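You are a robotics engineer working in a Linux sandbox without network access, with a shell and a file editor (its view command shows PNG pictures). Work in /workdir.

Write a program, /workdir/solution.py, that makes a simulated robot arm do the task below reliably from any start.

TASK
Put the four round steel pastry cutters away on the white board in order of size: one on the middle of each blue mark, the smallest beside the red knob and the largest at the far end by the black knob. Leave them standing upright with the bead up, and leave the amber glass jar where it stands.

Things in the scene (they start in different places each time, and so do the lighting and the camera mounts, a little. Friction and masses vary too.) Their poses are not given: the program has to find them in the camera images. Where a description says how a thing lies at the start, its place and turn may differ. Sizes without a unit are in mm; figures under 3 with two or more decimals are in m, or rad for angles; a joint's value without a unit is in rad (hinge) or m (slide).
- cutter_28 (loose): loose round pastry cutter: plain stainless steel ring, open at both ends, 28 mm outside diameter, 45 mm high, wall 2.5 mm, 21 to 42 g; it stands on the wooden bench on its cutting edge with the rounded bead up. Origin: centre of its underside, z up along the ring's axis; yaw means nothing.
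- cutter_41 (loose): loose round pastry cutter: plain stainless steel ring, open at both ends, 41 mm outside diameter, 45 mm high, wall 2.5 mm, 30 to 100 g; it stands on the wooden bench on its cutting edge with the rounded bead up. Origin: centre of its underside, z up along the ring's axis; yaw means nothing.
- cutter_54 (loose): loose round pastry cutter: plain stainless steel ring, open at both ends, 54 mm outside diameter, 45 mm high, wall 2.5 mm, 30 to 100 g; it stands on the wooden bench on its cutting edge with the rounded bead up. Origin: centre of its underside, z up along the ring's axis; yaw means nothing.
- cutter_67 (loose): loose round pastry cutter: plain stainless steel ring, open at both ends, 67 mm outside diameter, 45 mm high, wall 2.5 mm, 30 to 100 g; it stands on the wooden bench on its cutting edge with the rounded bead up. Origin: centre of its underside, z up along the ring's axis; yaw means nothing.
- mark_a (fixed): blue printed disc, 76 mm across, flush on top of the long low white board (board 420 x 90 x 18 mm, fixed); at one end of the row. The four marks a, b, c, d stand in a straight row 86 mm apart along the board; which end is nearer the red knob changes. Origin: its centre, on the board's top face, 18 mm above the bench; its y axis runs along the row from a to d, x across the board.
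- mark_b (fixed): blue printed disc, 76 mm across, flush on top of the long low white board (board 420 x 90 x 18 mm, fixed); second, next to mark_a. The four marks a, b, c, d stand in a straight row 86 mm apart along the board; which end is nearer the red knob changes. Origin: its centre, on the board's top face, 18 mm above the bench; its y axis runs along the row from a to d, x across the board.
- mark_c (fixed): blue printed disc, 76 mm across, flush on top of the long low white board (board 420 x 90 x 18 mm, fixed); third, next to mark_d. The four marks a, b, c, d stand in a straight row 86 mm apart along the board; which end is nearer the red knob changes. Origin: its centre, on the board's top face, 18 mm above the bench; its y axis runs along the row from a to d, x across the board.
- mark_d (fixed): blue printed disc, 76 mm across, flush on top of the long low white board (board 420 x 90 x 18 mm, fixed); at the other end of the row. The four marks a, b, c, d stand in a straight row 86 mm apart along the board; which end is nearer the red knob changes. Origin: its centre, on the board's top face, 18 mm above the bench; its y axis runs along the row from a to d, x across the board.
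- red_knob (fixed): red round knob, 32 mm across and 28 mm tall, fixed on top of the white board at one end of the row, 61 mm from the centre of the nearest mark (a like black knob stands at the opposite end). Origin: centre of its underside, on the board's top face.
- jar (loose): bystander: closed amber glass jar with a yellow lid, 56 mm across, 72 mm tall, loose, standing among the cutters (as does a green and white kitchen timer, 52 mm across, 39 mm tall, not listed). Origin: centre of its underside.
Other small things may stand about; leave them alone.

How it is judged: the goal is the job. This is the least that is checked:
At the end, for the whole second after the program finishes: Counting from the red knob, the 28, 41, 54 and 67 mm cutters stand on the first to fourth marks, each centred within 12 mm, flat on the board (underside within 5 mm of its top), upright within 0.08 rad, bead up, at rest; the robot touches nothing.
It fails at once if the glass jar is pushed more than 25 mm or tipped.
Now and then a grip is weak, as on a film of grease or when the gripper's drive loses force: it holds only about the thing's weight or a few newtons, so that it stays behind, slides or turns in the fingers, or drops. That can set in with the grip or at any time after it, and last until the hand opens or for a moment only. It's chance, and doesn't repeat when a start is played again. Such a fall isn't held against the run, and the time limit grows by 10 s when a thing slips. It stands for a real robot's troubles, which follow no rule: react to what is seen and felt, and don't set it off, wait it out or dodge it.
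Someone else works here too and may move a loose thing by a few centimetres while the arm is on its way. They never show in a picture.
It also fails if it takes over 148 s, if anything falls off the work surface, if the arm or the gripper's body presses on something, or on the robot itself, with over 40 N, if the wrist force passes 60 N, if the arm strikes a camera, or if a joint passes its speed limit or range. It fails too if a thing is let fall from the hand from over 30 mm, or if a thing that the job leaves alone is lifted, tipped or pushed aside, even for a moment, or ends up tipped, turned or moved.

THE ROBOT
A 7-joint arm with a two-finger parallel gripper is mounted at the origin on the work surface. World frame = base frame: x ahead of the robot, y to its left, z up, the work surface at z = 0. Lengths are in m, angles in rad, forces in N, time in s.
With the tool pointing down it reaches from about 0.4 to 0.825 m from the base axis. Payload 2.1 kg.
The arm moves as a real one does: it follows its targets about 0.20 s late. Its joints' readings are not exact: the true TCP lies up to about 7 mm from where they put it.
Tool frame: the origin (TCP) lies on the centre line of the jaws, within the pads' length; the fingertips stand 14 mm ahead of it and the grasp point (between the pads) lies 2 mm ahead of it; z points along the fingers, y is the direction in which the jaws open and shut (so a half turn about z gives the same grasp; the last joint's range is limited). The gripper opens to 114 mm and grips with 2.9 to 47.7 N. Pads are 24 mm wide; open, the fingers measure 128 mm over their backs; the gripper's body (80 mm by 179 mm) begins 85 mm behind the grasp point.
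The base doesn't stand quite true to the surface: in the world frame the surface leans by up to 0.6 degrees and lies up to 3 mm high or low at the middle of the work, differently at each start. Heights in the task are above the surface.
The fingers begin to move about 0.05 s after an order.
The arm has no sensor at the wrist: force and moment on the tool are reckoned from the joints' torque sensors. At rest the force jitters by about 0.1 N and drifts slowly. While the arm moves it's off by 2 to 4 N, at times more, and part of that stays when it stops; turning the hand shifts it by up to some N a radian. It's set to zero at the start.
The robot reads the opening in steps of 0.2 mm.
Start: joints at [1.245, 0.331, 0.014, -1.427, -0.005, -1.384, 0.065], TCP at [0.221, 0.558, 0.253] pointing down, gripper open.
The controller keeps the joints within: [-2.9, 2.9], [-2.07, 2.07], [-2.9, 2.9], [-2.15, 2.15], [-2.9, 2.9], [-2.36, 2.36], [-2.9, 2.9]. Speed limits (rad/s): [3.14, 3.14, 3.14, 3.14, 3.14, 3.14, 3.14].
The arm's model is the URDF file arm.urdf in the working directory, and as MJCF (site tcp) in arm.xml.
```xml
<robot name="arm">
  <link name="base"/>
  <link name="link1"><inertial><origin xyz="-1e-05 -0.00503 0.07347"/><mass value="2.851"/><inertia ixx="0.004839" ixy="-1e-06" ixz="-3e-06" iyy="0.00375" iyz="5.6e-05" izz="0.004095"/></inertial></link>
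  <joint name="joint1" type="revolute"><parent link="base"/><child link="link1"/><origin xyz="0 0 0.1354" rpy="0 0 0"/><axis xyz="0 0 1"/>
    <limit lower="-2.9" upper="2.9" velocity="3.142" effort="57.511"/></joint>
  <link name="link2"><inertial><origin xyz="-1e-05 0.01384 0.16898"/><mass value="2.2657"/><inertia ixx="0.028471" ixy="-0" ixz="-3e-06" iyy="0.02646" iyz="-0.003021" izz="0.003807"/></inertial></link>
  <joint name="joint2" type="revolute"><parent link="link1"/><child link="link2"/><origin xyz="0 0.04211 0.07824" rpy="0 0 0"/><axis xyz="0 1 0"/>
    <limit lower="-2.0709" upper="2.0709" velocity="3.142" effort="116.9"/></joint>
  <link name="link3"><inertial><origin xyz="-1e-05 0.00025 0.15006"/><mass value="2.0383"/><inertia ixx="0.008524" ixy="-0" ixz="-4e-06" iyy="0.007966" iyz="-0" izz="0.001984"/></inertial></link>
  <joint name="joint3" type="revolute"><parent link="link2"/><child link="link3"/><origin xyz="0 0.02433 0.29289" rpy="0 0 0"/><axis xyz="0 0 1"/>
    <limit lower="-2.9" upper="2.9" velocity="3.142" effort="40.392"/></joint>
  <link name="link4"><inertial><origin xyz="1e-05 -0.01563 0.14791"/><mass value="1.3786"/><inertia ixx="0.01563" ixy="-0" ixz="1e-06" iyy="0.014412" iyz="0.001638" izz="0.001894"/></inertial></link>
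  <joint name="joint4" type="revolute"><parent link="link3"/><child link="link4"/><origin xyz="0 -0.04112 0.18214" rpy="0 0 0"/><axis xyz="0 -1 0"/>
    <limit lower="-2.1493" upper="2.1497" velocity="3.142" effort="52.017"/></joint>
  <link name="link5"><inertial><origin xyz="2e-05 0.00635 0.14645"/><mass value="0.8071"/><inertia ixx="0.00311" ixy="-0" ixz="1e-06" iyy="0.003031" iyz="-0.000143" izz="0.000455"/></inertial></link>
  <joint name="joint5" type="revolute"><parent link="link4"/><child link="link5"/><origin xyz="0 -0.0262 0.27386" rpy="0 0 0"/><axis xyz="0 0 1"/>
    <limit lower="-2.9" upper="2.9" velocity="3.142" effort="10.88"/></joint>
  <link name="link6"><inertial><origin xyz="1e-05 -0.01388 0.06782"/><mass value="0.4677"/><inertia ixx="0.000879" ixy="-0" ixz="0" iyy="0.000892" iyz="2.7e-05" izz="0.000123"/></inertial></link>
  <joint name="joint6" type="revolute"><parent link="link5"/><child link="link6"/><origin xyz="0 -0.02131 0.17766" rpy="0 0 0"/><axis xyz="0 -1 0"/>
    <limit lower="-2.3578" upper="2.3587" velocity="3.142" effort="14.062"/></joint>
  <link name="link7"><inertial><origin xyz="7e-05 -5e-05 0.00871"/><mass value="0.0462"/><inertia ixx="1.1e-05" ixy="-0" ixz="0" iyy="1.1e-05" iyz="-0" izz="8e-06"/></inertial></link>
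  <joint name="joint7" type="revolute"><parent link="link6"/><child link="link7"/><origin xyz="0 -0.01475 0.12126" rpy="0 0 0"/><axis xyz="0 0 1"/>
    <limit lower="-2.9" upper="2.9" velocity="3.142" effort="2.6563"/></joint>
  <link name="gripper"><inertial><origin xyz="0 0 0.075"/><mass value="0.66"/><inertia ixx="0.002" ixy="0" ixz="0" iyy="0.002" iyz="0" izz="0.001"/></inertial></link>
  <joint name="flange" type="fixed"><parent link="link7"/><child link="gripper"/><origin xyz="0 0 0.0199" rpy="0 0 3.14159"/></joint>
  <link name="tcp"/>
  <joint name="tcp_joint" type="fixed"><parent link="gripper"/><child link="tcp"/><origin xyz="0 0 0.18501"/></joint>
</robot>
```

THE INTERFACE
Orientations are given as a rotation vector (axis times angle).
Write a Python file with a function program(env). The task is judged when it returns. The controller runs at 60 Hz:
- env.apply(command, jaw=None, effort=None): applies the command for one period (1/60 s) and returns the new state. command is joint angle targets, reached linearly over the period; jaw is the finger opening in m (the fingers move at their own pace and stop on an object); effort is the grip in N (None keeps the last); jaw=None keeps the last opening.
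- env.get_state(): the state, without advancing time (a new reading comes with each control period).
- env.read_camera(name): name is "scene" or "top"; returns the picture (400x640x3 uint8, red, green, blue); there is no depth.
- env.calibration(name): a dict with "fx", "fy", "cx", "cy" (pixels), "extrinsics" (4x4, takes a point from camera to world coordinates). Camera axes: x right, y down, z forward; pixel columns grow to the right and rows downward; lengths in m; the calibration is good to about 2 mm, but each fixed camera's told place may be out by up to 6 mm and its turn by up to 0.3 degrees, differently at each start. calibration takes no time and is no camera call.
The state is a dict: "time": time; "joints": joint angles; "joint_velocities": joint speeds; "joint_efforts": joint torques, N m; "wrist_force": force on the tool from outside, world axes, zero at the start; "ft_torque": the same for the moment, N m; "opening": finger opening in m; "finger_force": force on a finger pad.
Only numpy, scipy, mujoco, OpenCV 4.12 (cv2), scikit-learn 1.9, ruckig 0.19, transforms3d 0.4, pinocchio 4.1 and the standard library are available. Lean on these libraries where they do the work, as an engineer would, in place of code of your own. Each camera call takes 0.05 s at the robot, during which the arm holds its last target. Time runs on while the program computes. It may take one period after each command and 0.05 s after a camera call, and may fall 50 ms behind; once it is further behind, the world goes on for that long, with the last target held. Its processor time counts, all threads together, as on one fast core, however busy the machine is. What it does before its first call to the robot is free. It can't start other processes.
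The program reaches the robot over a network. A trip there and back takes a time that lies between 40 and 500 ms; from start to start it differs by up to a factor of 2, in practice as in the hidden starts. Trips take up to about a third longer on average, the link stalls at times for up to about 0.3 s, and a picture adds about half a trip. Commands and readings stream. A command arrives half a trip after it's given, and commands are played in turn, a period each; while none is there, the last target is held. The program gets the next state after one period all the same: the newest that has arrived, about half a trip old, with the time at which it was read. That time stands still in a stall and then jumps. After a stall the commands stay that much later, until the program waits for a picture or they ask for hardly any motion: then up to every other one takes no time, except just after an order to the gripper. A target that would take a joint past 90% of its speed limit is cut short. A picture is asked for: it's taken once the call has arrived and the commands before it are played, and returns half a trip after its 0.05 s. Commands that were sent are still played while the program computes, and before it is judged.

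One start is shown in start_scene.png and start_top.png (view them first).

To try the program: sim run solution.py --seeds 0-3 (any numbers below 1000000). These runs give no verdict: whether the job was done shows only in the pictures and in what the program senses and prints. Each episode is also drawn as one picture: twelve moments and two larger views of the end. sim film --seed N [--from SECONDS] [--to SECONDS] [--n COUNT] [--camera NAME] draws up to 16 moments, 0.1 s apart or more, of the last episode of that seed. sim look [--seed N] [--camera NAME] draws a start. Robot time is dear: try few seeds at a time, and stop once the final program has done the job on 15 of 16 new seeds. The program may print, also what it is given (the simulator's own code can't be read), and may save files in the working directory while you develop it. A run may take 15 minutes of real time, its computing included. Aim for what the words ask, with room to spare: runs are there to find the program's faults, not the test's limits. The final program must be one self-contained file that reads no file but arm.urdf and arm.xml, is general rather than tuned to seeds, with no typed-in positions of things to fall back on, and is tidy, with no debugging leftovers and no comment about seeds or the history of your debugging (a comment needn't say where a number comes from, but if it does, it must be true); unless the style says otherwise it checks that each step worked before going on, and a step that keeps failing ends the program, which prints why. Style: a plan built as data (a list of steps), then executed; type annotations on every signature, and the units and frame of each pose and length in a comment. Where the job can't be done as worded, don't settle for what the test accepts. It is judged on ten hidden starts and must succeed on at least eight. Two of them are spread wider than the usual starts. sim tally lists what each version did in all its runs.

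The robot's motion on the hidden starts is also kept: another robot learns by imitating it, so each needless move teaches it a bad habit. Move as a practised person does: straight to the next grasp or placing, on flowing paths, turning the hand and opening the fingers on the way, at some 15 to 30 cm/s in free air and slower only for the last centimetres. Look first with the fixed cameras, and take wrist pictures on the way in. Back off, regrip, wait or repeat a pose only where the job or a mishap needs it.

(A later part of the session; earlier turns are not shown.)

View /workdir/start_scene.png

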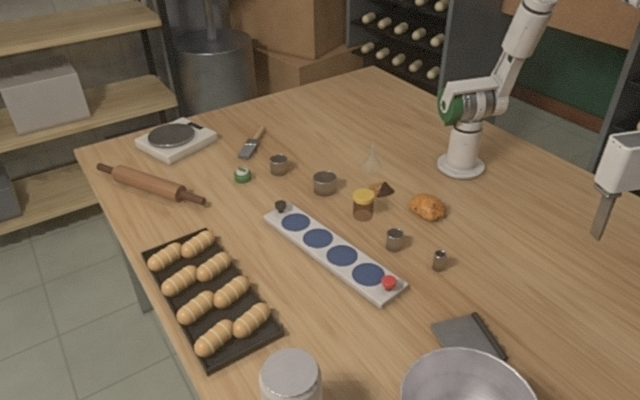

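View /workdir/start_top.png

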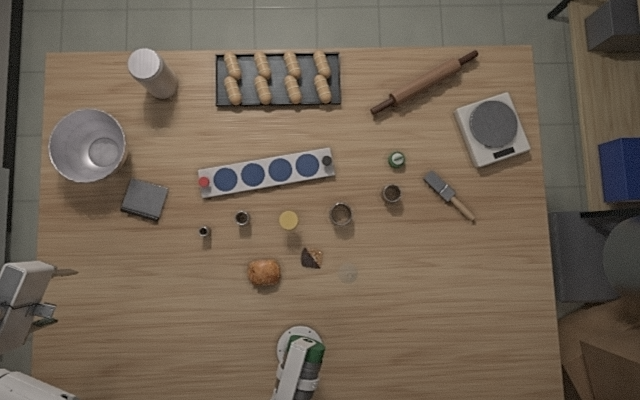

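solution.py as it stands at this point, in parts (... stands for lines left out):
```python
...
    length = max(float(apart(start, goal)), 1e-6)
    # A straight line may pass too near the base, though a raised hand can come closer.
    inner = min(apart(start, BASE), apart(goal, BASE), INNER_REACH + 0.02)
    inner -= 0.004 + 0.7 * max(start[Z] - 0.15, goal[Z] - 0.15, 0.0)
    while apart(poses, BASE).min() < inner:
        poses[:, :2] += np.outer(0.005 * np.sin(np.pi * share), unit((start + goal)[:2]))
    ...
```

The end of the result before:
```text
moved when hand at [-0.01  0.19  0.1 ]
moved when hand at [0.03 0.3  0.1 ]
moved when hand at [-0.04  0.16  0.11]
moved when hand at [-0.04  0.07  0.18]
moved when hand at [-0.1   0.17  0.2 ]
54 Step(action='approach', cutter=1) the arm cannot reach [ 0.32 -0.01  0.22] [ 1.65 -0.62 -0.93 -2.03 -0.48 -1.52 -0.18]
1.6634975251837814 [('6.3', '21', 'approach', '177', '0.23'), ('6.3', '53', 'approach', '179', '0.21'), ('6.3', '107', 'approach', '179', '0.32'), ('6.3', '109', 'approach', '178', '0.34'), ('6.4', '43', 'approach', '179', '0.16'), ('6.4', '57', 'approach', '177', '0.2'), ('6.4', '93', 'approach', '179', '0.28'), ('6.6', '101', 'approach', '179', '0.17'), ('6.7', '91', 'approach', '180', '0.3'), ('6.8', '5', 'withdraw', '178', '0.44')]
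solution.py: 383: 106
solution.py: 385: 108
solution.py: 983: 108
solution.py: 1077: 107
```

```bash
cd /workdir; sed -i 's/0.004 + 0.7 \* max/0.004 + 0.3 * max/' solution.py; sed -i 's/range(120)/range(300)/' t14.py; python3 t14.py | tail -n +6; sed -n 1,520p solution.py
```

```bash
cd /workdir; sed -n 521,860p solution.py
```

```text
133 Step(action='approach', cutter=2) the arm cannot reach [0.34 0.09 0.2 ] [ 1.85 -0.3  -1.13 -1.98 -0.28 -1.3  -0.16]
1.9265548579938585 [('6.1', '158', 'approach', '180', '0.21'), ('6.1', '259', 'approach', '179', '0.18'), ('6.1', '268', 'approach', '180', '0.25'), ('6.2', '155', 'approach', '179', '0.36'), ('6.2', '234', 'approach', '177', '0.28'), ('6.3', '21', 'approach', '177', '0.23'), ('6.3', '53', 'approach', '179', '0.21'), ('6.3', '107', 'approach', '179', '0.32'), ('6.3', '109', 'approach', '178', '0.34'), ('6.3', '183', 'approach', '178', '0.35')]
"""Put four pastry cutters on the marks of the board, the smallest beside the red knob.

Units are m, rad, s and N; picture coordinates are in pixels. Frames:
  base   the robot's base frame, as its joint readings put it.
  bench  the frame in which the two cameras agree and the bench top is z = 0. It lies within
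         millimetres of the base frame; sightings of the hand tie the two together.
  tool   origin at the TCP, z along the fingers, y along the jaws' travel.
Every point and pose is in the bench frame unless its comment names another.
"""
from dataclasses import dataclass, field
from itertools import permutations, product
from typing import Any, Callable, NamedTuple, Optional, Sequence

import cv2
import mujoco
import numpy as np
from scipy.optimize import least_squares
from scipy.spatial.transform import Rotation

Array = np.ndarray
State = dict[str, Any]
Score = Callable[[Array], Array]

# The things; lengths in m, heights above what the thing stands on.
DIAMETERS = (0.028, 0.041, 0.054, 0.067)
CUTTER_HEIGHT = 0.045
BEAD_INSET = 0.001  # from the cutter's outer wall to the middle of the bead
MARK_RADIUS, MARK_PITCH = 0.038, 0.086
BOARD_HALF_LENGTH, BOARD_HALF_WIDTH, BOARD_HEIGHT = 0.210, 0.045, 0.018
KNOB_RADIUS, KNOB_HEIGHT = 0.016, 0.028
KNOB_DISTANCE = 1.5 * MARK_PITCH + 0.061  # from the middle of the board
JAR_RADIUS, JAR_HEIGHT = 0.028, 0.072
TIMER_RADIUS, TIMER_HEIGHT = 0.026, 0.039

# The hand; lengths in m, tool frame. The white shell's sizes are measured from pictures.
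FINGERTIP, FINGER_THICKNESS, PAD_HALF_WIDTH = 0.014, 0.007, 0.012
SHELL_HALF, SHELL_CORNER, SHELL_RIM = np.array([0.0245, 0.090]), 0.012, 0.006
SHELL_BACK, SHELL_FRONT = -0.183, -0.101
BODY_LOW, BODY_HIGH = (-0.060, -0.090, -0.185), (0.040, 0.090, -0.083)  # box round all of the body

# Motion; lengths in m, speeds in m/s, forces in N.
PERIOD = 1 / 60  # s
LAG = 0.2  # s by which the arm trails its target
GRIP_HEIGHT = 0.030  # TCP above the cutter's underside
LOOK_HEIGHT = 0.088  # likewise, for the last look before the grasp
TILTING_HEIGHT = 0.13  # TCP above the bench while the hand travels tilted
GRASP_PLAYS = (0.016, 0.013, 0.010, 0.007)  # between each pad and the cutter, as room allows
RELEASE_PLAY = 0.008  # likewise, after letting go
INNER_REACH, REACH_PER_SWIVEL = 0.425, 0.066  # from the base axis, and its change per rad of joint 3
SIDE_ROOM, HEAD_ROOM = 0.020, 0.020  # kept beside and above things on the way
FREE_SPEED, CARRY_SPEED = 0.27, 0.22
GRASP_SPEED, LANDING_SPEED, FEEL_SPEED = 0.06, 0.025, 0.008
ACCELERATION = 0.9  # m/s^2
GRIP_FORCE, TOUCH_FORCE, BUMP_FORCE = 12.0, 3.0, 13.0

PLAIN, SEEN, GLIMPSED = 0.43, 0.33, 0.22  # how well a cutter shows, as a score out of 1
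CENTRED = 0.008  # m; a cutter further than this from its mark is set again
TRIES = 5  # mishaps with one cutter that end the program

# A pose is [x, y, z, yaw, tilt, swivel, jaw]: the TCP in m; in rad the heading about z of the
# jaws' travel, the turn about that line from pointing down, and joint 3; the opening in m.
Z, YAW, TILT, SWIVEL, JAW = 2, 3, 4, 5, 6
POSE_METRIC = np.array([1.0, 1.0, 1.0, 0.18, 0.3, 0.25, 0.5])  # m of path per unit of each
RAISE = np.eye(7)[Z]
BASE, UP = np.zeros(3), np.array([0.0, 0.0, 1.0])


class Mishap(Exception):
    """A step did not work; the program looks again and makes a new plan."""


class GiveUp(Exception):
    """The job cannot go on."""


def name(index: int) -> str:
    return f"{DIAMETERS[index] * 1000:.0f} mm cutter"


# ---------------------------------------------------------------------------------- geometry

def unit(vectors: Array) -> Array:
    return vectors / np.linalg.norm(vectors, axis=-1, keepdims=True)


def heading(angle: Any) -> Array:
    """Level unit vectors at the given angles (rad) about z."""
    return np.stack([np.cos(angle), np.sin(angle), np.zeros_like(angle)], axis=-1)


def apart(a: Array, b: Array) -> Array:
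    """Level distance (m) between points."""
    return np.linalg.norm(a[..., :2] - b[..., :2], axis=-1)


def path_length(points: Array) -> Array:
    """Length of a polyline up to each of its points, in the points' unit."""
    return np.r_[0.0, np.linalg.norm(np.diff(points, axis=0), axis=1).cumsum()]


def interpolate(at: Array, knots: Array, points: Array) -> Array:
    return np.stack([np.interp(at, knots, column) for column in points.T], axis=1)


def best_near(score: Score, centre: Array, span: float, step: float) -> tuple[Array, float]:
    """The best-scoring point within a square about centre, by a coarse and a fine grid."""
    for half, pitch in ((span, step), (min(span, step), step / 5)):
        ticks = np.arange(-half, half + pitch / 2, pitch)
        points = np.tile(centre, (len(ticks) ** 2, 1))
        points[:, :2] += np.stack(np.meshgrid(ticks, ticks), axis=-1).reshape(-1, 2)
        scores = score(points)
        centre = points[scores.argmax()]
    return centre, float(scores.max())


def tool_axes(pose: Array) -> Array:
    """The tool's axes, as columns, at a pose."""
    down = np.c_[heading(pose[YAW] + np.pi / 2), heading(pose[YAW]), -UP]
    return down @ Rotation.from_rotvec([0.0, pose[TILT], 0.0]).as_matrix()


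SPOKES = heading(np.linspace(0, 2 * np.pi, 28, endpoint=False))


# ---------------------------------------------------------------------------------- pictures

@dataclass
class Camera:
    focal: Array  # pixels
    centre: Array  # pixels
    axes: Array  # the camera's axes as columns
    place: Array  # m

    @staticmethod
    def told(calibration: dict[str, Any]) -> "Camera":
        """The camera as calibrated, in the base frame: the first guess at the bench frame."""
        pose = np.asarray(calibration["extrinsics"])
        return Camera(np.array([calibration["fx"], calibration["fy"]]),
                      np.array([calibration["cx"], calibration["cy"]]), pose[:3, :3], pose[:3, 3])

    def project(self, points: Array) -> Array:
        local = ((points - self.place).reshape(-1, 3) @ self.axes).reshape(points.shape)
        return local[..., :2] / local[..., 2:] * self.focal + self.centre

    def cast(self, pixels: Array, height: Any) -> Array:
        """The points at the given height (m) that the pixels show."""
        flat = (pixels - self.centre) / self.focal
        rays = np.concatenate([flat, np.ones_like(flat[..., :1])], axis=-1) @ self.axes.T
        return self.place + rays * (height - self.place[2]) / rays[..., 2:]


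class Picture:
    """A picture as logarithmic brightness, blue-over-red and green-over-blue."""
    BRIGHT, BLUE, YELLOW = 0, 1, 2

    def __init__(self, camera: Camera, image: Array) -> None:
        self.camera = camera
        self.rgb = image.astype(np.float32)
        mix = np.array([[1 / 3, 1 / 3, 1 / 3], [-1, 0, 1], [0, 1, -1]])
        self.tones = cv2.transform(np.log(self.rgb + 8), mix)
        grey = cv2.cvtColor(self.rgb, cv2.COLOR_RGB2GRAY)
        self.slopes = cv2.merge([cv2.Scharr(grey, -1, x, 1 - x, scale=1 / 32) for x in (1, 0)])

    def at(self, points: Array, layers: Optional[Array] = None) -> Array:
        """The tones, or other layers of the picture, where an (n, m, 3) array of points shows."""
        return sample(self.tones if layers is None else layers, self.camera.project(points))

    def across(self, points: Array, tangents: Array, offsets: tuple[float, ...]) -> list[Array]:
        """The tones at the offsets (pixels, outward) from an anticlockwise outline."""
        pixels = self.camera.project(points)
        along = unit(self.camera.project(points + 1e-3 * tangents) - pixels)
        outward = along[..., ::-1] * [-1, 1]
        return [sample(self.tones, pixels + offset * outward) for offset in offsets]

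    def outline(self, points: Array, count: int) -> tuple[Array, Array]:
        """Pixels evenly spaced round the points' convex silhouette, and the outward normals."""
        hull = cv2.convexHull(self.camera.project(points).astype(np.float32))[:, 0]
        loop = np.r_[hull, hull[:1]]
        length = path_length(loop)
        pixels = interpolate(np.linspace(0, length[-1], count, endpoint=False), length, loop)
        along = unit(np.roll(pixels, -1, axis=0) - np.roll(pixels, 1, axis=0) + 1e-9)
        return pixels, along[:, ::-1] * [1, -1]

    def edge_score(self, pixels: Array, normals: Array, shifts: Array) -> Array:
        """How well an outline, moved by each shift (pixels), runs along edges of either sign."""
        slope = sample(self.slopes, pixels + shifts[:, None])
        square = abs(slope[..., 0] * normals[:, 0] + slope[..., 1] * normals[:, 1])
        askew = abs(slope[..., 0] * normals[:, 1] - slope[..., 1] * normals[:, 0])
        return np.tanh((square - askew) / 12).mean(axis=1)

    def unlike_wood(self) -> Array:
        """The tones less those of the bench round about."""
        small = cv2.resize(self.tones, None, fx=0.25, fy=0.25, interpolation=cv2.INTER_AREA)
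        middle = np.median(small, axis=(0, 1))
        coded = np.clip((small - middle) * 150 + 128.5, 0, 255).astype(np.uint8)
        wood = (cv2.medianBlur(coded, 21).astype(np.float32) - 128) / 150 + middle
        return cv2.GaussianBlur(self.tones, (0, 0), 0.8) - cv2.resize(wood, self.tones.shape[1::-1])


def sample(layers: Array, pixels: Array) -> Array:
    return cv2.remap(layers, pixels.astype(np.float32), None, cv2.INTER_LINEAR,
                     borderMode=cv2.BORDER_REPLICATE)


def work_grid(step: float, height: float) -> Array:
    """Points at a height (m), step (m) apart, over the bench ahead of the robot."""
    x, y = np.meshgrid(np.arange(0.15, 0.85, step), np.arange(-0.62, 0.62, step), indexing="ij")
    return np.stack([x, y, np.full_like(x, height)], axis=-1)


def peaks(scores: Array, count: int) -> tuple[Array, Array]:
    """Rows and columns of the highest local maxima."""
    rows, columns = np.nonzero(scores == cv2.dilate(scores, np.ones((9, 9), np.uint8)))
    order = np.argsort(-scores[rows, columns])[:count]
    return rows[order], columns[order]


# ------------------------------------------------------------------------------ finding things

def mark_score(picture: Picture, centres: Array) -> Array:
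    inner, outer = (picture.at(centres[:, None] + SPOKES * (MARK_RADIUS + side), picture.rgb)
                    for side in (-0.003, 0.003))
    return (outer - inner)[..., 0].mean(axis=1)


def is_row(marks: Array) -> bool:
    return len(marks) == 4 and bool(np.all(abs(apart(marks[1:], marks[:-1]) - MARK_PITCH) < 0.007))


def blue_discs(picture: Picture) -> Optional[Array]:
    """Rough centres of the four marks, if they stand out in this picture."""
    blue = cv2.GaussianBlur(picture.tones[..., Picture.BLUE], (0, 0), 1)
    for level in (0.35, 0.25, 0.15, 0.08, 0.02, 0.5):
        outlines, _ = cv2.findContours((blue > level).astype(np.uint8), cv2.RETR_EXTERNAL,
                                       cv2.CHAIN_APPROX_NONE)
        discs = []
        for outline in (o[:, 0] for o in outlines if len(o) > 30):
            edge = picture.camera.cast(outline, BOARD_HEIGHT)[:, :2].astype(np.float32)
            (x, y), radius = cv2.minEnclosingCircle(edge)
            if abs(radius - MARK_RADIUS) < 0.009 and cv2.contourArea(edge) > 2 * radius ** 2:
                discs.append((x, y, BOARD_HEIGHT))
        marks = np.array(sorted(discs, key=lambda disc: disc[1]))
        if is_row(marks):
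            return marks
    return None


def find_marks(pictures: list[Picture]) -> list[Array]:
    """The marks' centres, counted from the red knob, as each picture puts them."""
    rough = next((marks for marks in map(blue_discs, pictures) if marks is not None), None)
    if rough is None:
        raise GiveUp("the four blue marks are not to be seen")
    rows, redness = [], np.zeros(2)
    for picture in pictures:
        row = np.array([best_near(lambda c: mark_score(picture, c), mark, 0.022, 0.002)[0]
                        for mark in rough])
        if not is_row(row):
            raise GiveUp("the cameras disagree about the marks")
        ends = np.outer([-1, 1], KNOB_DISTANCE * unit(row[3] - row[0]))
        knobs = row.mean(axis=0) + ends + KNOB_HEIGHT * UP
        redness -= picture.at(knobs[:, None] + SPOKES * 0.008)[..., Picture.BLUE].mean(axis=1)
        rows.append(row)
    return rows if redness[0] > redness[1] else [row[::-1] for row in rows]


def bead_evidence(inside: Array, bead: Array, outside: Array, on_board: Any) -> Array:
    """The bead is lighter than the bore, and greyer than the wood on both its sides."""
    light = bead[..., Picture.BRIGHT] - inside[..., Picture.BRIGHT]
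    sides = np.maximum(inside[..., Picture.BLUE], outside[..., Picture.BLUE])
    grey = np.tanh((bead[..., Picture.BLUE] - sides) / 0.08)
    return np.where(on_board, 2 * np.tanh(light / 0.15) - 1.25, (np.tanh(light / 0.25) + grey) / 2)


def bead_score(picture: Picture, feet: Array, radius: float) -> Array:
    """How much it looks as if a cutter's bead (outer radius in m) were above each foot."""
    ring = feet[:, None] + SPOKES * (radius - BEAD_INSET) + CUTTER_HEIGHT * UP
    tones = picture.across(ring, np.cross(UP, SPOKES), (-1.5, 0.0, 1.6))
    return bead_evidence(*tones, feet[:, 2:] > 0).mean(axis=1)


def wall_score(picture: Picture, feet: Array, radius: float) -> Array:
    """How clear the sides and lower edge of an upright cylinder are in a slanting view."""
    facing = unit((picture.camera.place - feet) * [1, 1, 0])[:, None]
    side = np.cross(UP, facing)
    arc = np.linspace(-1.3, 1.3, 8)[:, None]
    posts = np.outer([0.006, 0.014, 0.022, 0.030], UP)
    outline = np.concatenate([radius * (np.cos(arc) * facing + np.sin(arc) * side),
                              posts + radius * side, posts - radius * side], axis=1)
    rising = np.broadcast_to(UP, (len(feet), 4, 3))
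    tangents = np.concatenate([np.cos(arc) * side - np.sin(arc) * facing, rising, -rising], axis=1)
    inside, outside = picture.across(feet[:, None] + outline, tangents, (-1.0, 1.0))
    darker = np.tanh((outside - inside)[..., Picture.BRIGHT] / 0.2)
    return np.where(feet[:, 2:] > 0, 0.2 + 0.4 * abs(darker), darker).mean(axis=1)


def cutter_score(scene: Picture, feet: Array, radius: float) -> Array:
    """How much the slanting view looks as if a cutter stood on each foot."""
    return (2 * bead_score(scene, feet, radius) + wall_score(scene, feet, radius)) / 3


def bead_candidates(top: Picture, floor: float) -> list[Array]:
    """For each size, the likeliest feet of a cutter that stands at the height floor (m)."""
    step = 0.002
    grid = work_grid(step, floor)
    flat = top.at(grid + CUTTER_HEIGHT * UP)

    def shifted(layers: Array, by: Array) -> Array:
        return np.roll(layers, tuple(-np.round(by[:2] / step).astype(int)), axis=(0, 1))

    votes = np.zeros((len(DIAMETERS), *grid.shape[:2]), np.float32)
    for spoke in SPOKES[::2]:
        evidence = bead_evidence(shifted(flat, -0.0045 * spoke), flat,
                                 shifted(flat, 0.0045 * spoke), floor > 0)
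        for vote, diameter in zip(votes, DIAMETERS):
            vote += shifted(evidence, (diameter / 2 - BEAD_INSET) * spoke)
    return [grid[peaks(vote, 8)] for vote in votes]


class Sighting(NamedTuple):
    score: float  # of both views
    above: float  # of the top camera's view alone
    aslant: float  # of the scene camera's view alone
    by_top: Array  # m, the cutter's foot as the top camera puts it
    by_scene: Array  # m, and as the scene camera does


def sight_cutter(top: Picture, scene: Picture, feet: Array, radius: float, skew: Array) -> Sighting:
    """The candidate that shows best in both views; the scene camera's points are off by skew (m)."""
    def sight(foot: Array) -> Sighting:
        by_top, above = best_near(lambda f: bead_score(top, f, radius), foot, 0.003, 0.0015)
        expected = by_top + skew
        by_scene, aslant = best_near(lambda f: cutter_score(scene, f, radius), expected, 0.008, 0.002)
        return Sighting((above + max(aslant, GLIMPSED)) / 2, above, aslant, by_top,
                        by_scene if aslant > GLIMPSED else expected)

    return max(map(sight, feet), key=lambda sighting: sighting.score)


class Fallen(NamedTuple):
    score: float
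    middle: Array  # m
    axis: Array  # unit vector
    floor: float  # m, height of what it rests on


def fit_fallen(pictures: list[Picture], changes: list[Array], places: Array, radius: float,
               floor: float, lean: float, turn: float) -> Fallen:
    """The best of some nearby places (m) for a cutter that leans (rad) towards a heading (rad)."""
    axis = np.cos(lean) * UP + np.sin(lean) * heading(turn)
    side = heading(turn + np.pi / 2)
    circle = radius * SPOKES[:, :2] @ [side, np.cross(axis, side)]
    height = floor + radius * np.sin(lean) + CUTTER_HEIGHT / 2 * np.cos(lean)
    middles = np.c_[places[:, :2], np.full(len(places), height)]
    middle, scores = middles.mean(axis=0), np.zeros(len(places))
    for picture, change in zip(pictures, changes):
        near = axis * np.copysign(CUTTER_HEIGHT / 2, axis @ (picture.camera.place - middle))
        edge, outward = picture.outline(middle + np.r_[circle + near, circle - near], 32)
        shifts = picture.camera.project(middles) - picture.camera.project(middle)
        scores += (0.35 * picture.edge_score(edge, outward, shifts)
                   + 0.1 * picture.edge_score(*picture.outline(middle + circle + near, 16), shifts)
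                   + 0.15 * sample(change, edge - 1.5 * outward + shifts[:, None]).mean(axis=1)
                   - 0.15 * sample(change, edge + 1.5 * outward + shifts[:, None]).mean(axis=1))
    return Fallen(float(scores.max()), middles[scores.argmax()], axis, floor)


def find_fallen(pictures: list[Picture], earlier: list[Picture], radius: float,
                is_free: Score) -> Optional[Fallen]:
    """A cutter that lies or leans somewhere free, where both views show something new and grey."""
    changes = [np.tanh(abs(cv2.GaussianBlur(now.tones - then.tones, (0, 0), 1)).sum(axis=2) / 0.3)
               * np.clip(0.2 + now.unlike_wood()[..., Picture.BLUE] / 0.15, 0, 1)
               for now, then in zip(pictures, earlier)]
    fits = []
    for floor, leans in ((0.0, (90, 68, 40, 22)), (BOARD_HEIGHT, (90,))):
        grid = work_grid(0.003, floor + radius)
        changed = np.minimum(*(picture.at(grid, cv2.blur(change, (7, 7)))
                               for picture, change in zip(pictures, changes))) > 0.4
        changed[changed] = is_free(grid[changed] - radius * UP)
        count, labels = cv2.connectedComponents(changed.astype(np.uint8))
        for places in (grid[labels == label] for label in range(1, count)):
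            if 10 < len(places) < 2500:
                fits += [(fit_fallen(pictures, changes, places, radius, floor, lean, turn), lean, turn)
                         for lean in np.radians(leans)
                         for turn in np.linspace(0, np.pi * (1 if lean > 1.5 else 2), 14, endpoint=False)]
    nudges = np.array(list(product(np.linspace(-0.004, 0.004, 9), repeat=2)))
    refined = [fit_fallen(pictures, changes, fit.middle[:2] + nudges, radius, fit.floor, lean, turn + twist)
               for fit, lean, turn in sorted(fits, key=lambda found: -found[0].score)[:8]
               for twist in np.linspace(-0.2, 0.2, 9)]
    best = max(refined, key=lambda fit: fit.score, default=None)
    return best if best and best.score > 0.25 else None


def jar_score(picture: Picture, excess: Array, feet: Array, slanting: bool) -> Array:
    """A yellow disc at the lid's height and, in the slanting view, dark glass under it."""
    lids = feet[:, None] + JAR_HEIGHT * UP
    inner, outer = (picture.at(lids + SPOKES * (JAR_RADIUS + side), excess)
                    for side in (-0.007, 0.007))

    def yellow(tones: Array) -> Array:
        return np.tanh(np.maximum(2 * tones[..., Picture.YELLOW] + tones[..., Picture.BLUE], 0) / 0.2)

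    lid = (yellow(inner) - 0.7 * yellow(outer)).mean(axis=1)
    return (lid + wall_score(picture, feet, JAR_RADIUS - 0.001)) / 2 if slanting else lid


def find_jar(top: Picture, scene: Picture, excess: list[Array]) -> Array:
    """The jar's foot."""
    def score(feet: Array) -> Array:
        return jar_score(top, excess[0], feet, False) + 2 * jar_score(scene, excess[1], feet, True)

    grid = work_grid(0.005, 0.0)
    yellowish = np.minimum(*(picture.at(grid + JAR_HEIGHT * UP, layers)[..., Picture.YELLOW]
                             for picture, layers in zip((top, scene), excess)))
    feet = grid[yellowish >= np.quantile(yellowish, 0.95)]
    return best_near(score, feet[score(feet).argmax()], 0.004, 0.002)[0]


def find_timer(top: Picture) -> Array:
    """The timer's foot, from the green ring that it shows from above."""
    def green(points: Array) -> Array:
        tones = top.at(points + TIMER_HEIGHT / 2 * UP)
        return tones[..., Picture.YELLOW] + np.minimum(tones[..., Picture.BLUE], 0)

    def score(feet: Array) -> Array:
        ring, around = (green(feet[:, None] + SPOKES * (TIMER_RADIUS + side)) for side in (-0.005, 0.01))
        return (ring - np.maximum(around, 0)).mean(axis=1)

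    grid = work_grid(0.004, 0.0)
    greenish = cv2.blur(green(grid), (11, 11))
    feet = grid[greenish >= np.quantile(greenish, 0.9)]
    return feet[score(feet).argmax()]


def find_again(before: Picture, now: Picture, middle: Array, size: float) -> Optional[Array]:
    """How far (m) the thing about middle, of that half size (m), has moved; None if hidden."""
    camera = now.camera
    pixel = camera.project(middle)
    scale = camera.focal[0] / np.linalg.norm(middle - camera.place)
    patch, window = (cv2.getRectSubPix(picture.rgb, (2 * round(half * scale) + 1,) * 2, tuple(pixel))
                     for picture, half in ((before, size), (now, size + 0.055)))
    match = cv2.matchTemplate(window, patch, cv2.TM_CCOEFF_NORMED)
    _, likeness, _, corner = cv2.minMaxLoc(match)
    shift = np.array(corner) - len(match) // 2
    return camera.cast(pixel + shift, middle[Z]) - middle if likeness > 0.88 else None


def find_clutter(top: Picture, scene: Picture, excess: list[Array]) -> Array:
    """Posts [x, y, radius, top] (m) that fill the space in which neither view shows wood."""
    step = 0.008
    grid = work_grid(step, 0.0)
    masks = [cv2.morphologyEx((abs(layers[..., 1:]).max(axis=2) > 0.2).astype(np.float32),
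                              cv2.MORPH_CLOSE, np.ones((3, 3), np.uint8)) for layers in excess]
    tops, solid = np.zeros(grid.shape[:2]), np.ones(grid.shape[:2], bool)
    for height in np.arange(0.01, 0.125, 0.01):
        filled = np.minimum(top.at(grid + height * UP, masks[0]),
                            scene.at(grid + height * UP, masks[1])) > 0.5
        solid = filled & (solid | (height < 0.035))
        tops[solid] = height + 0.005
    return np.c_[grid[tops > 0][:, :2], np.full(np.count_nonzero(tops), step / 2), tops[tops > 0]]


def shell_outline(inset: float, depth: float) -> Array:
    """A cross-section of the hand's shell (m, tool frame) at z = depth, drawn in by inset."""
    spokes = heading(np.linspace(0, 2 * np.pi, 24, endpoint=False) + np.pi / 24)
    corners = np.sign(spokes) * np.r_[SHELL_HALF - SHELL_CORNER, 0]
    return corners + (SHELL_CORNER - inset) * spokes + depth * UP


def hand_shift(picture: Picture, tcp: Array, axes: Array, weight: Array) -> tuple[Array, float]:
    """How far (pixels) the hand shows from where it is thought to be, and how clearly.

    weight is the inverse covariance of the shift to be expected.
    """
    ends = np.r_[shell_outline(0, SHELL_BACK), shell_outline(0, SHELL_FRONT)]
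    shell, outward = picture.outline(tcp + ends @ axes.T, 80)
    plate = picture.outline(tcp + shell_outline(SHELL_RIM, SHELL_BACK) @ axes.T, 80)
    blue = picture.tones[..., Picture.BLUE].copy()

    def score(shifts: Array) -> Array:
        """Edges along the shell and its top plate, and a shell greyer than what is round it."""
        inside, outside = (sample(blue, shell + side * outward + shifts[:, None])
                           for side in (-1.5, 1.5))
        grey = np.tanh((inside - outside) / 0.2).mean(axis=1)
        edges = picture.edge_score(shell, outward, shifts) + picture.edge_score(*plate, shifts)
        return (edges + grey) / 3 - 0.01 * (shifts @ weight * shifts).sum(axis=1)

    return best_near(score, np.zeros(2), 9.0, 0.75)


# ----------------------------------------------------------------------------------- the bench

def register(cameras: list[Camera], seen: list[Array]) -> tuple[list[Camera], Array]:
    """Make the cameras agree on points of known height, with the least change to each.

    Returns the cameras in the bench frame, and that frame's pose in the base frame as
    [shift in m, rotation vector in rad].
    """
    pixels = [camera.project(points) for camera, points in zip(cameras, seen)]
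    heights = seen[0][:, 2:]
    mount = [0.0035] * 3 + [0.003] * 3
    spread = np.array([mount, mount, [0, 0, 0.003, 0.005, 0.005, 0]])

    def adjusted(x: Array) -> tuple[list[Camera], Array]:
        *changes, bench = x.reshape(3, 6) * spread
        bench[:3] -= np.cross(bench[3:], seen[0].mean(axis=0))
        back = Rotation.from_rotvec(-bench[3:]).as_matrix()
        return [Camera(c.focal, c.centre, back @ Rotation.from_rotvec(d[3:]).as_matrix() @ c.axes,
                       back @ (c.place + d[:3] - bench[:3])) for c, d in zip(cameras, changes)], bench

    def misfit(x: Array) -> Array:
        first, second = (c.cast(p, heights) for c, p in zip(adjusted(x)[0], pixels))
        return np.r_[(first - second)[:, :2].ravel() / 0.001, x]

    return adjusted(least_squares(misfit, np.zeros(18), loss="huber", f_scale=2, max_nfev=8).x)


@dataclass
class Bench:
    """What is known of the things; a foot is the centre of a thing's underside (m)."""
    marks: Array  # centres, counted from the red knob
    cutters: Array  # feet, smallest first
```

```text
    showing: list[float]  # each cutter's score in the scene camera's view, arm aside
    fallen: dict[int, Fallen] = field(default_factory=dict)  # by index; axis towards the bead
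    jar: Array = field(default_factory=lambda: np.zeros(3))  # foot
    timer: Array = field(default_factory=lambda: np.zeros(3))  # foot
    clutter: Array = field(default_factory=lambda: np.zeros((0, 4)))  # posts
    first: list[Picture] = field(default_factory=list)  # the first top and scene pictures
    then: Array = field(default_factory=lambda: np.zeros((0, 3)))  # the loose things' feet in them

    def on_board(self, across: Any, along: Any) -> Array:
        """Points of the board's top, given in m from its middle."""
        row = unit(self.marks[3] - self.marks[0])
        return self.marks.mean(axis=0) + np.outer(across, np.cross(row, UP)) + np.outer(along, row)

    def off_board(self, points: Array) -> Array:
        """Level distance (m) of points from the board's edge, negative within it."""
        row = unit(self.marks[3] - self.marks[0])
        local = abs((points - self.marks.mean(axis=0)) @ np.c_[np.cross(row, UP), row])
        beyond = local - [BOARD_HALF_WIDTH, BOARD_HALF_LENGTH]
        return np.linalg.norm(np.maximum(beyond, 0), axis=-1) + np.minimum(beyond.max(axis=-1), 0)

    def knobs(self) -> Array:
        return self.on_board([0, 0], [-KNOB_DISTANCE, KNOB_DISTANCE])

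    def has_room(self, index: int, feet: Array, radius: Optional[float] = None) -> Array:
        """Whether the cutter could rest on each foot, taking up radius (m) or else its own."""
        radius = radius or DIAMETERS[index] / 2 - 0.004
        others = [(foot, size) for i, (foot, size, _) in enumerate(self.loose()) if i != index]
        others += [(foot, KNOB_RADIUS) for foot in self.knobs()]
        free = np.all([apart(feet, foot) > radius + size for foot, size in others], axis=0)
        edge = self.off_board(feet)
        return free & np.where(feet[:, Z] > 0, edge < 0.002, edge > radius)

    def placed(self) -> list[int]:
        """The cutters that stand on the board."""
        return [i for i, foot in enumerate(self.cutters) if foot[Z] > 0 and i not in self.fallen]

    def is_done(self, index: int) -> bool:
        return bool(np.linalg.norm(self.cutters[index] - self.marks[index]) < CENTRED)

    def posts(self, without: Optional[int] = None) -> Array:
        """Everything in the hand's way, as upright cylinders [x, y, radius, top] (m)."""
        def cylinders(centres: Array, radius: float, top: float) -> Array:
            return np.c_[centres[:, :2], np.tile([radius, top], (len(centres), 1))]

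        edge = 0.01
        across, along = np.meshgrid(np.linspace(-1, 1, 5) * (BOARD_HALF_WIDTH - edge),
                                    np.linspace(-1, 1, 35) * (BOARD_HALF_LENGTH - edge))
        return np.vstack([
            cylinders(self.on_board(across, along), edge, BOARD_HEIGHT),
            cylinders(self.knobs(), KNOB_RADIUS, BOARD_HEIGHT + KNOB_HEIGHT),
            *(cylinders(foot[None], radius, foot[Z] + height)
              for i, (foot, radius, height) in enumerate(self.loose()) if i != without),
            self.clutter])

    def loose(self) -> list[tuple[Array, float, float]]:
        """The foot, radius (m) and height (m) of each cutter, the jar and the timer."""
        things = [(foot, d / 2, CUTTER_HEIGHT) for foot, d in zip(self.cutters, DIAMETERS)]
        for index in self.fallen:
            diagonal = float(np.hypot(DIAMETERS[index], CUTTER_HEIGHT))
            things[index] = (self.cutters[index], diagonal / 2, diagonal)
        return things + [(self.jar, JAR_RADIUS, JAR_HEIGHT), (self.timer, TIMER_RADIUS, TIMER_HEIGHT)]

    def note_bystanders(self, top: Picture, scene: Picture) -> None:
        """Find the jar, the timer and whatever else stands about."""
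        excess = [top.unlike_wood(), scene.unlike_wood()]
        self.jar, self.timer = find_jar(top, scene, excess), find_timer(top)
        posts, fringe = find_clutter(top, scene, excess), 0.01
        other = self.off_board(posts[:, :3]) > fringe
        for foot, radius, _ in self.loose():
            other &= apart(posts, foot) > radius + fringe
        self.clutter = posts[other]
        self.first, self.then = [top, scene], np.array([foot for foot, _, _ in self.loose()])

    def note_moves(self, scene: Picture) -> None:
        """Follow any loose thing that someone has moved from where it first stood."""
        for (foot, radius, height), then in zip(self.loose(), self.then):
            if np.array_equal(foot, then):
                move = find_again(self.first[1], scene, foot + height / 2 * UP,
                                  float(np.hypot(radius, height / 2)))
                if move is not None and np.linalg.norm(move) > 0.007:
                    foot[:2] += move[:2]

    def look_for(self, scene: Picture, index: int, near: Array, span: float) -> tuple[Array, float]:
        """The cutter's likeliest foot within span (m) of near, at that height, and its score."""
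        def score(feet: Array) -> Array:
            return cutter_score(scene, feet, DIAMETERS[index] / 2) * self.has_room(index, feet)

        return best_near(score, near, span, 0.002)

    def find(self, scene: Picture, index: int, span: float, least: float) -> bool:
        """Update the cutter's foot if it is seen, with at least that score, within span (m)."""
        foot, score = self.look_for(scene, index, self.cutters[index], span)
        if score >= least:
            self.cutters[index] = foot
        return score >= least


def survey(top: Picture, scene: Picture) -> tuple[Bench, Array]:
    """Find everything, and move both pictures' cameras into the bench frame.

    Also returns that frame's pose in the base frame, as register does.
    """
    marks = find_marks([top, scene])
    skew = (marks[1] - marks[0]).mean(axis=0)
    sightings = [sight_cutter(top, scene, feet, diameter / 2, skew)
                 for diameter, feet in zip(DIAMETERS, bead_candidates(top, 0.0))]
    for index, sighting in enumerate(sightings):
        if sighting.score < SEEN:
            raise GiveUp(f"the {name(index)} is not to be seen")
    seen = [np.r_[marks[0], [s.by_top for s in sightings]],
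            np.r_[marks[1], [s.by_scene for s in sightings]]]
    rise = np.outer([0] * 4 + [CUTTER_HEIGHT] * 4, UP)
    cameras, frame = register([top.camera, scene.camera], [points + rise for points in seen])
    agreed = seen[0].copy()
    agreed[:, :2] = np.mean([new.cast(old.camera.project(points + rise), (points + rise)[:, 2:])
                             for new, old, points in zip(cameras, (top, scene), seen)], axis=0)[:, :2]
    top.camera, scene.camera = cameras
    bench = Bench(agreed[:4], agreed[4:], [s.aslant for s in sightings])
    bench.note_bystanders(top, scene)
    return bench, frame


# -------------------------------------------------------------------------------------- paths

def finger_gaps(poses: Array, posts: Array) -> Array:
    """Level distance (m) from the nearer finger, at each pose, to each post."""
    offsets = posts[None, :, :2] - poses[:, None, :2]
    cos, sin = np.cos(poses[:, YAW, None]), np.sin(poses[:, YAW, None])
    along = abs(offsets[..., 0] * cos + offsets[..., 1] * sin)
    across = abs(offsets[..., 1] * cos - offsets[..., 0] * sin) - PAD_HALF_WIDTH
    along = abs(along - (poses[:, JAW, None] + FINGER_THICKNESS) / 2) - FINGER_THICKNESS / 2
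    return np.hypot(np.maximum(along, 0), np.maximum(across, 0)) - posts[:, 2]


def hand_poses(foot: Array, diameter: float, plays: tuple[float, ...], liked_yaw: float,
               swivel: float, posts: Array) -> Array:
    """Poses round a cutter, best first: room for the fingers, and little turn from liked_yaw.

    plays are the gaps (m) between pad and cutter to choose from; the angles are in rad.
    """
    poses = np.array([[*(foot + GRIP_HEIGHT * UP), liked_yaw + turn, 0.0, swivel, diameter + 2 * play]
                      for turn in np.linspace(-np.pi, np.pi, 73) for play in plays])
    tall = posts[(posts[:, 3] > foot[Z] + 0.005) & (apart(posts, foot) < 0.15)]
    outside = finger_gaps(poses, tall).min(axis=1, initial=0.016)
    inside = (poses[:, JAW] - diameter) / 2
    merit = np.minimum(outside, inside) + 0.5 * outside - 0.004 * abs(poses[:, YAW] - liked_yaw)
    return poses[np.argsort(-merit)]


def tilted_room(pose: Array, posts: Array) -> float:
    """The least distance (m) from the fingers and the hand's body to the posts or the bench."""
    body = np.array(list(product(*np.linspace(BODY_LOW, BODY_HIGH, 7).T)))
    backs = pose[JAW] / 2 + FINGER_THICKNESS
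    fingers = np.array(list(product((-PAD_HALF_WIDTH, 0, PAD_HALF_WIDTH), (-backs, backs),
                                    np.linspace(BODY_HIGH[Z], FINGERTIP, 12))))
    points = pose[:3] + np.r_[body, fingers] @ tool_axes(pose).T
    posts = posts[apart(posts, pose) < 0.22]
    beside, above = apart(points[:, None], posts) - posts[:, 2], points[:, Z:] - posts[:, 3]
    room = np.minimum(np.maximum(beside, above).min(axis=1, initial=1.0), points[:, Z])
    return float(min(room[:len(body)].min() / 4, room[len(body):].min()))  # the body needs more


def route(start: Array, goal: Array, posts: Array, held_radius: float = 0.0,
          descent: float = 0.025) -> Array:
    """Poses along an arch from start to goal that clears the posts.

    held_radius (m) is that of a cutter in the hand; the arch comes down by at least descent (m).
    """
    share = (1 - np.cos(np.linspace(0, np.pi, 120))) / 2
    poses = start + np.outer(share, goal - start)
    poses[:, YAW:] = start[YAW:] + np.outer(share ** 2 * (3 - 2 * share), (goal - start)[YAW:])
    length = max(float(apart(start, goal)), 1e-6)
    # A straight line may pass too near the base, though a raised hand can come closer.
    inner = min(apart(start, BASE), apart(goal, BASE), INNER_REACH + 0.02)
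    inner -= 0.004 + 0.3 * max(start[Z] - 0.15, goal[Z] - 0.15, 0.0)
    while apart(poses, BASE).min() < inner:
        poses[:, :2] += np.outer(0.005 * np.sin(np.pi * share), unit((start + goal)[:2]))

    posts = posts[apart(posts, (start + goal) / 2) < length / 2 + 0.12]
    gaps, hang = finger_gaps(poses, posts), FINGERTIP
    if held_radius:
        gaps = np.minimum(gaps, apart(poses[:, None], posts) - posts[:, 2] - held_radius)
        hang = GRIP_HEIGHT
    # A post that is close at either end is in the way only where the hand comes closer still.
    room = np.clip(np.minimum(gaps[0], gaps[-1]) - 0.002, 0.003, SIDE_ROOM)
    needed = np.where(gaps < room, posts[:, 3], 0.0).max(axis=1, initial=0.0) + hang + HEAD_ROOM
    if start[TILT] or goal[TILT]:
        needed = np.maximum(needed, TILTING_HEIGHT)

    crest = max(needed.max() + 0.012, start[Z], goal[Z] + min(descent, length / 4))
    ends = np.array([start[Z], goal[Z]])
    climbs = crest - ends + 1e-6
    runs = np.minimum(length * climbs / climbs.sum(), 3 * climbs)
    heights = []
    for end, run, gone in zip(ends, runs, (share * length, (1 - share) * length)):
        bend = np.sqrt(1 - (1 - np.minimum(gone / run, 1)) ** 2)  # a quarter ellipse
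        knee = max(end, ((needed - crest * bend) / np.maximum(1 - bend, 1e-9)).max())
        heights.append(knee + (crest - knee) * bend)
    poses[:, Z] = np.minimum(*heights)
    return np.vstack([start, poses, goal])


def timed(path: Array, top_speed: float, end_speed: float) -> Array:
    """One pose per period along the path, slowing to end_speed (m/s) for the last centimetres."""
    length = path_length(path * POSE_METRIC)
    if length[-1] < 1e-4:
        return path[-1:]
    along, step = np.linspace(0, length[-1], int(length[-1] / 0.002) + 4, retstep=True)
    points = interpolate(along, length, path)
    bend = np.linalg.norm(np.gradient(np.gradient(points[:, :3], axis=0), axis=0), axis=1) / step ** 2
    speed = np.clip(np.sqrt(ACCELERATION / (bend + 1e-9)), 0.1, top_speed)
    speed = np.minimum(speed, end_speed + 3.5 * (length[-1] - along))
    speed[[0, -1]] = 0.0
    reachable = speed ** 2 + 2 * ACCELERATION * abs(along[:, None] - along)
    speed = np.sqrt(reachable.min(axis=1))
    times = np.r_[0.0, np.cumsum(2 * step / (speed[1:] + speed[:-1]))]
    window = np.hanning(11) / np.hanning(11).sum()
    lead = (len(window) - 3) * PERIOD
    poses = interpolate(np.arange(-lead, times[-1] + lead + 2 * PERIOD, PERIOD), times, points)
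    return np.stack([np.convolve(column, window, "valid") for column in poses.T], axis=1)


# ------------------------------------------------------------------------------------ the arm

class Arm:
    def __init__(self, env: Any) -> None:
        self.model = mujoco.MjModel.from_xml_path("arm.xml")
        self.data = mujoco.MjData(self.model)
        self.env = env
        self.state: State = env.get_state()
        self.joints = np.array(self.state["joints"])  # rad, as last commanded
        self.frame = np.zeros(6)  # bench frame in the base frame: [shift in m, rotation vector]
        self.doubt = np.diag([0.006, 0.006, 0.005, 0.004, 0.004, 0.008]) ** 2  # covariance of frame
        self.held = 0.0  # m, diameter of the cutter in the hand
        jaws = self.kinematics(self.joints)[1][:, 1]
        self.pose = np.r_[self.locate(self.joints)[0], np.arctan2(jaws[1], jaws[0]), 0.0,
                          self.joints[2], self.state["opening"]]  # as last commanded

    def kinematics(self, joints: Array) -> tuple[Array, Array]:
        """The TCP (m) and the tool's axes in the base frame."""
        self.data.qpos[:] = joints
        mujoco.mj_kinematics(self.model, self.data)
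        mujoco.mj_comPos(self.model, self.data)
        site = self.data.site("tcp")
        return site.xpos.copy(), site.xmat.reshape(3, 3).copy()

    def locate(self, joints: Array) -> tuple[Array, Array]:
        """The TCP (m) and the tool's axes in the bench frame."""
        tcp, axes = self.kinematics(joints)
        back = Rotation.from_rotvec(-self.frame[3:]).as_matrix()
        return back @ (tcp - self.frame[:3]), back @ axes

    def tcp(self) -> Array:
        """The TCP (m) by the newest reading."""
        return self.locate(self.state["joints"])[0]

    def set_frame(self, frame: Array) -> None:
        self.frame = frame
        self.pose = np.r_[self.locate(self.joints)[0], self.pose[3:]]

    def sight(self, picture: Picture) -> bool:
        """Correct the bench frame by where the resting hand shows (a Kalman update)."""
        is_fresh = np.linalg.norm(self.tcp() - self.pose[:3]) < 0.004  # false in a stall of the link
        tcp, axes = self.locate(self.state["joints"] if is_fresh else self.joints)
        shell = tcp + SHELL_BACK * axes[:, 2]
        motions = -np.r_[np.eye(3), np.cross(np.eye(3), shell)]
        slope = (picture.camera.project(shell + 1e-4 * motions) - picture.camera.project(shell)).T / 1e-4
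        doubt = self.doubt + np.diag([0.0012, 0.0012, 0.0008, 0, 0, 0]) ** 2
        weight = np.linalg.inv(slope @ doubt @ slope.T + 0.4 ** 2 * np.eye(2))
        shift, clarity = hand_shift(picture, tcp, axes, weight)
        if clarity < 0.22:
            return False
        gain = doubt @ slope.T @ weight
        self.doubt = doubt - gain @ slope @ doubt
        self.set_frame(self.frame + gain @ shift)
        return True

    def solve(self, pose: Array, joints: Array) -> Array:
        """Joint angles (rad) for the pose, by Newton's method from nearby ones."""
        target = Rotation.from_rotvec(self.frame[3:]).apply(pose[:3]) + self.frame[:3]
        wanted = tool_axes(pose)
        jacobian = np.zeros((7, 7))
        jacobian[6, 2] = 1.0
        for _ in range(2):
            tcp, axes = self.kinematics(joints)
            mujoco.mj_jacSite(self.model, self.data, jacobian[:3], jacobian[3:6],
                              self.model.site("tcp").id)
            error = np.r_[target - tcp, Rotation.from_matrix(wanted @ axes.T).as_rotvec(),
                          pose[SWIVEL] - joints[2]]
            joints = joints + np.linalg.solve(jacobian.T @ jacobian + 1e-6 * np.eye(7),
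                                              jacobian.T @ error)
        return joints

    def slack(self, joints: Array) -> float:
        """How far (rad) the joint nearest its limit is from it."""
        return float((self.model.jnt_range[:, 1] - abs(joints)).min())

    def can_reach(self, goals: list[Array]) -> bool:
        """Whether the goals, and any tilted poses between them, keep to the limits, elbow bent."""
        joints = self.joints
        for start, goal in zip([self.pose, *goals], goals):
            for share in np.linspace(0.125, 1, 8):
                pose = start + share * (goal - start)
                joints = self.solve(pose, joints)
                if (share == 1 or pose[TILT]) and (self.slack(joints) < 0.025 or joints[3] > -0.45):
                    return False
        return True

    def first_reachable(self, poses: Array) -> Array:
        for pose in poses:
            if self.can_reach([pose]):
                return pose
        raise GiveUp(f"the arm cannot reach {poses[0, :3].round(3)}")

    def command(self, pose: Array) -> None:
        """Aim at the pose for one period."""
        joints = self.solve(pose, self.joints)
        if self.slack(joints) < 0.01 or abs(joints - self.joints).max() > 0.1:
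            raise GiveUp(f"the arm cannot reach {pose[:3].round(3)}")
        self.joints, self.pose = joints, pose.copy()
        jaw = self.held - 0.015 if self.held else pose[JAW]
        self.state = self.env.apply(joints, jaw=float(jaw), effort=GRIP_FORCE)

    def wait(self, seconds: float, until: Callable[[State], bool] = lambda state: False) -> bool:
        """Hold the pose until the condition is met, for the given time at most."""
        for _ in range(round(seconds / PERIOD)):
            self.command(self.pose)
            if until(self.state):
                return True
        return False

    def has_lost(self) -> bool:
        return self.state["opening"] < self.held - 0.004

    def follow(self, path: Array, end_speed: float, lands: bool = False) -> None:
        """Move along the path. If it lands, contact near its end completes the move."""
        free = np.array(self.state["wrist_force"])
        for pose in timed(path, CARRY_SPEED if self.held else FREE_SPEED, end_speed):
            stride = pose - self.pose
            self.command(pose)
```

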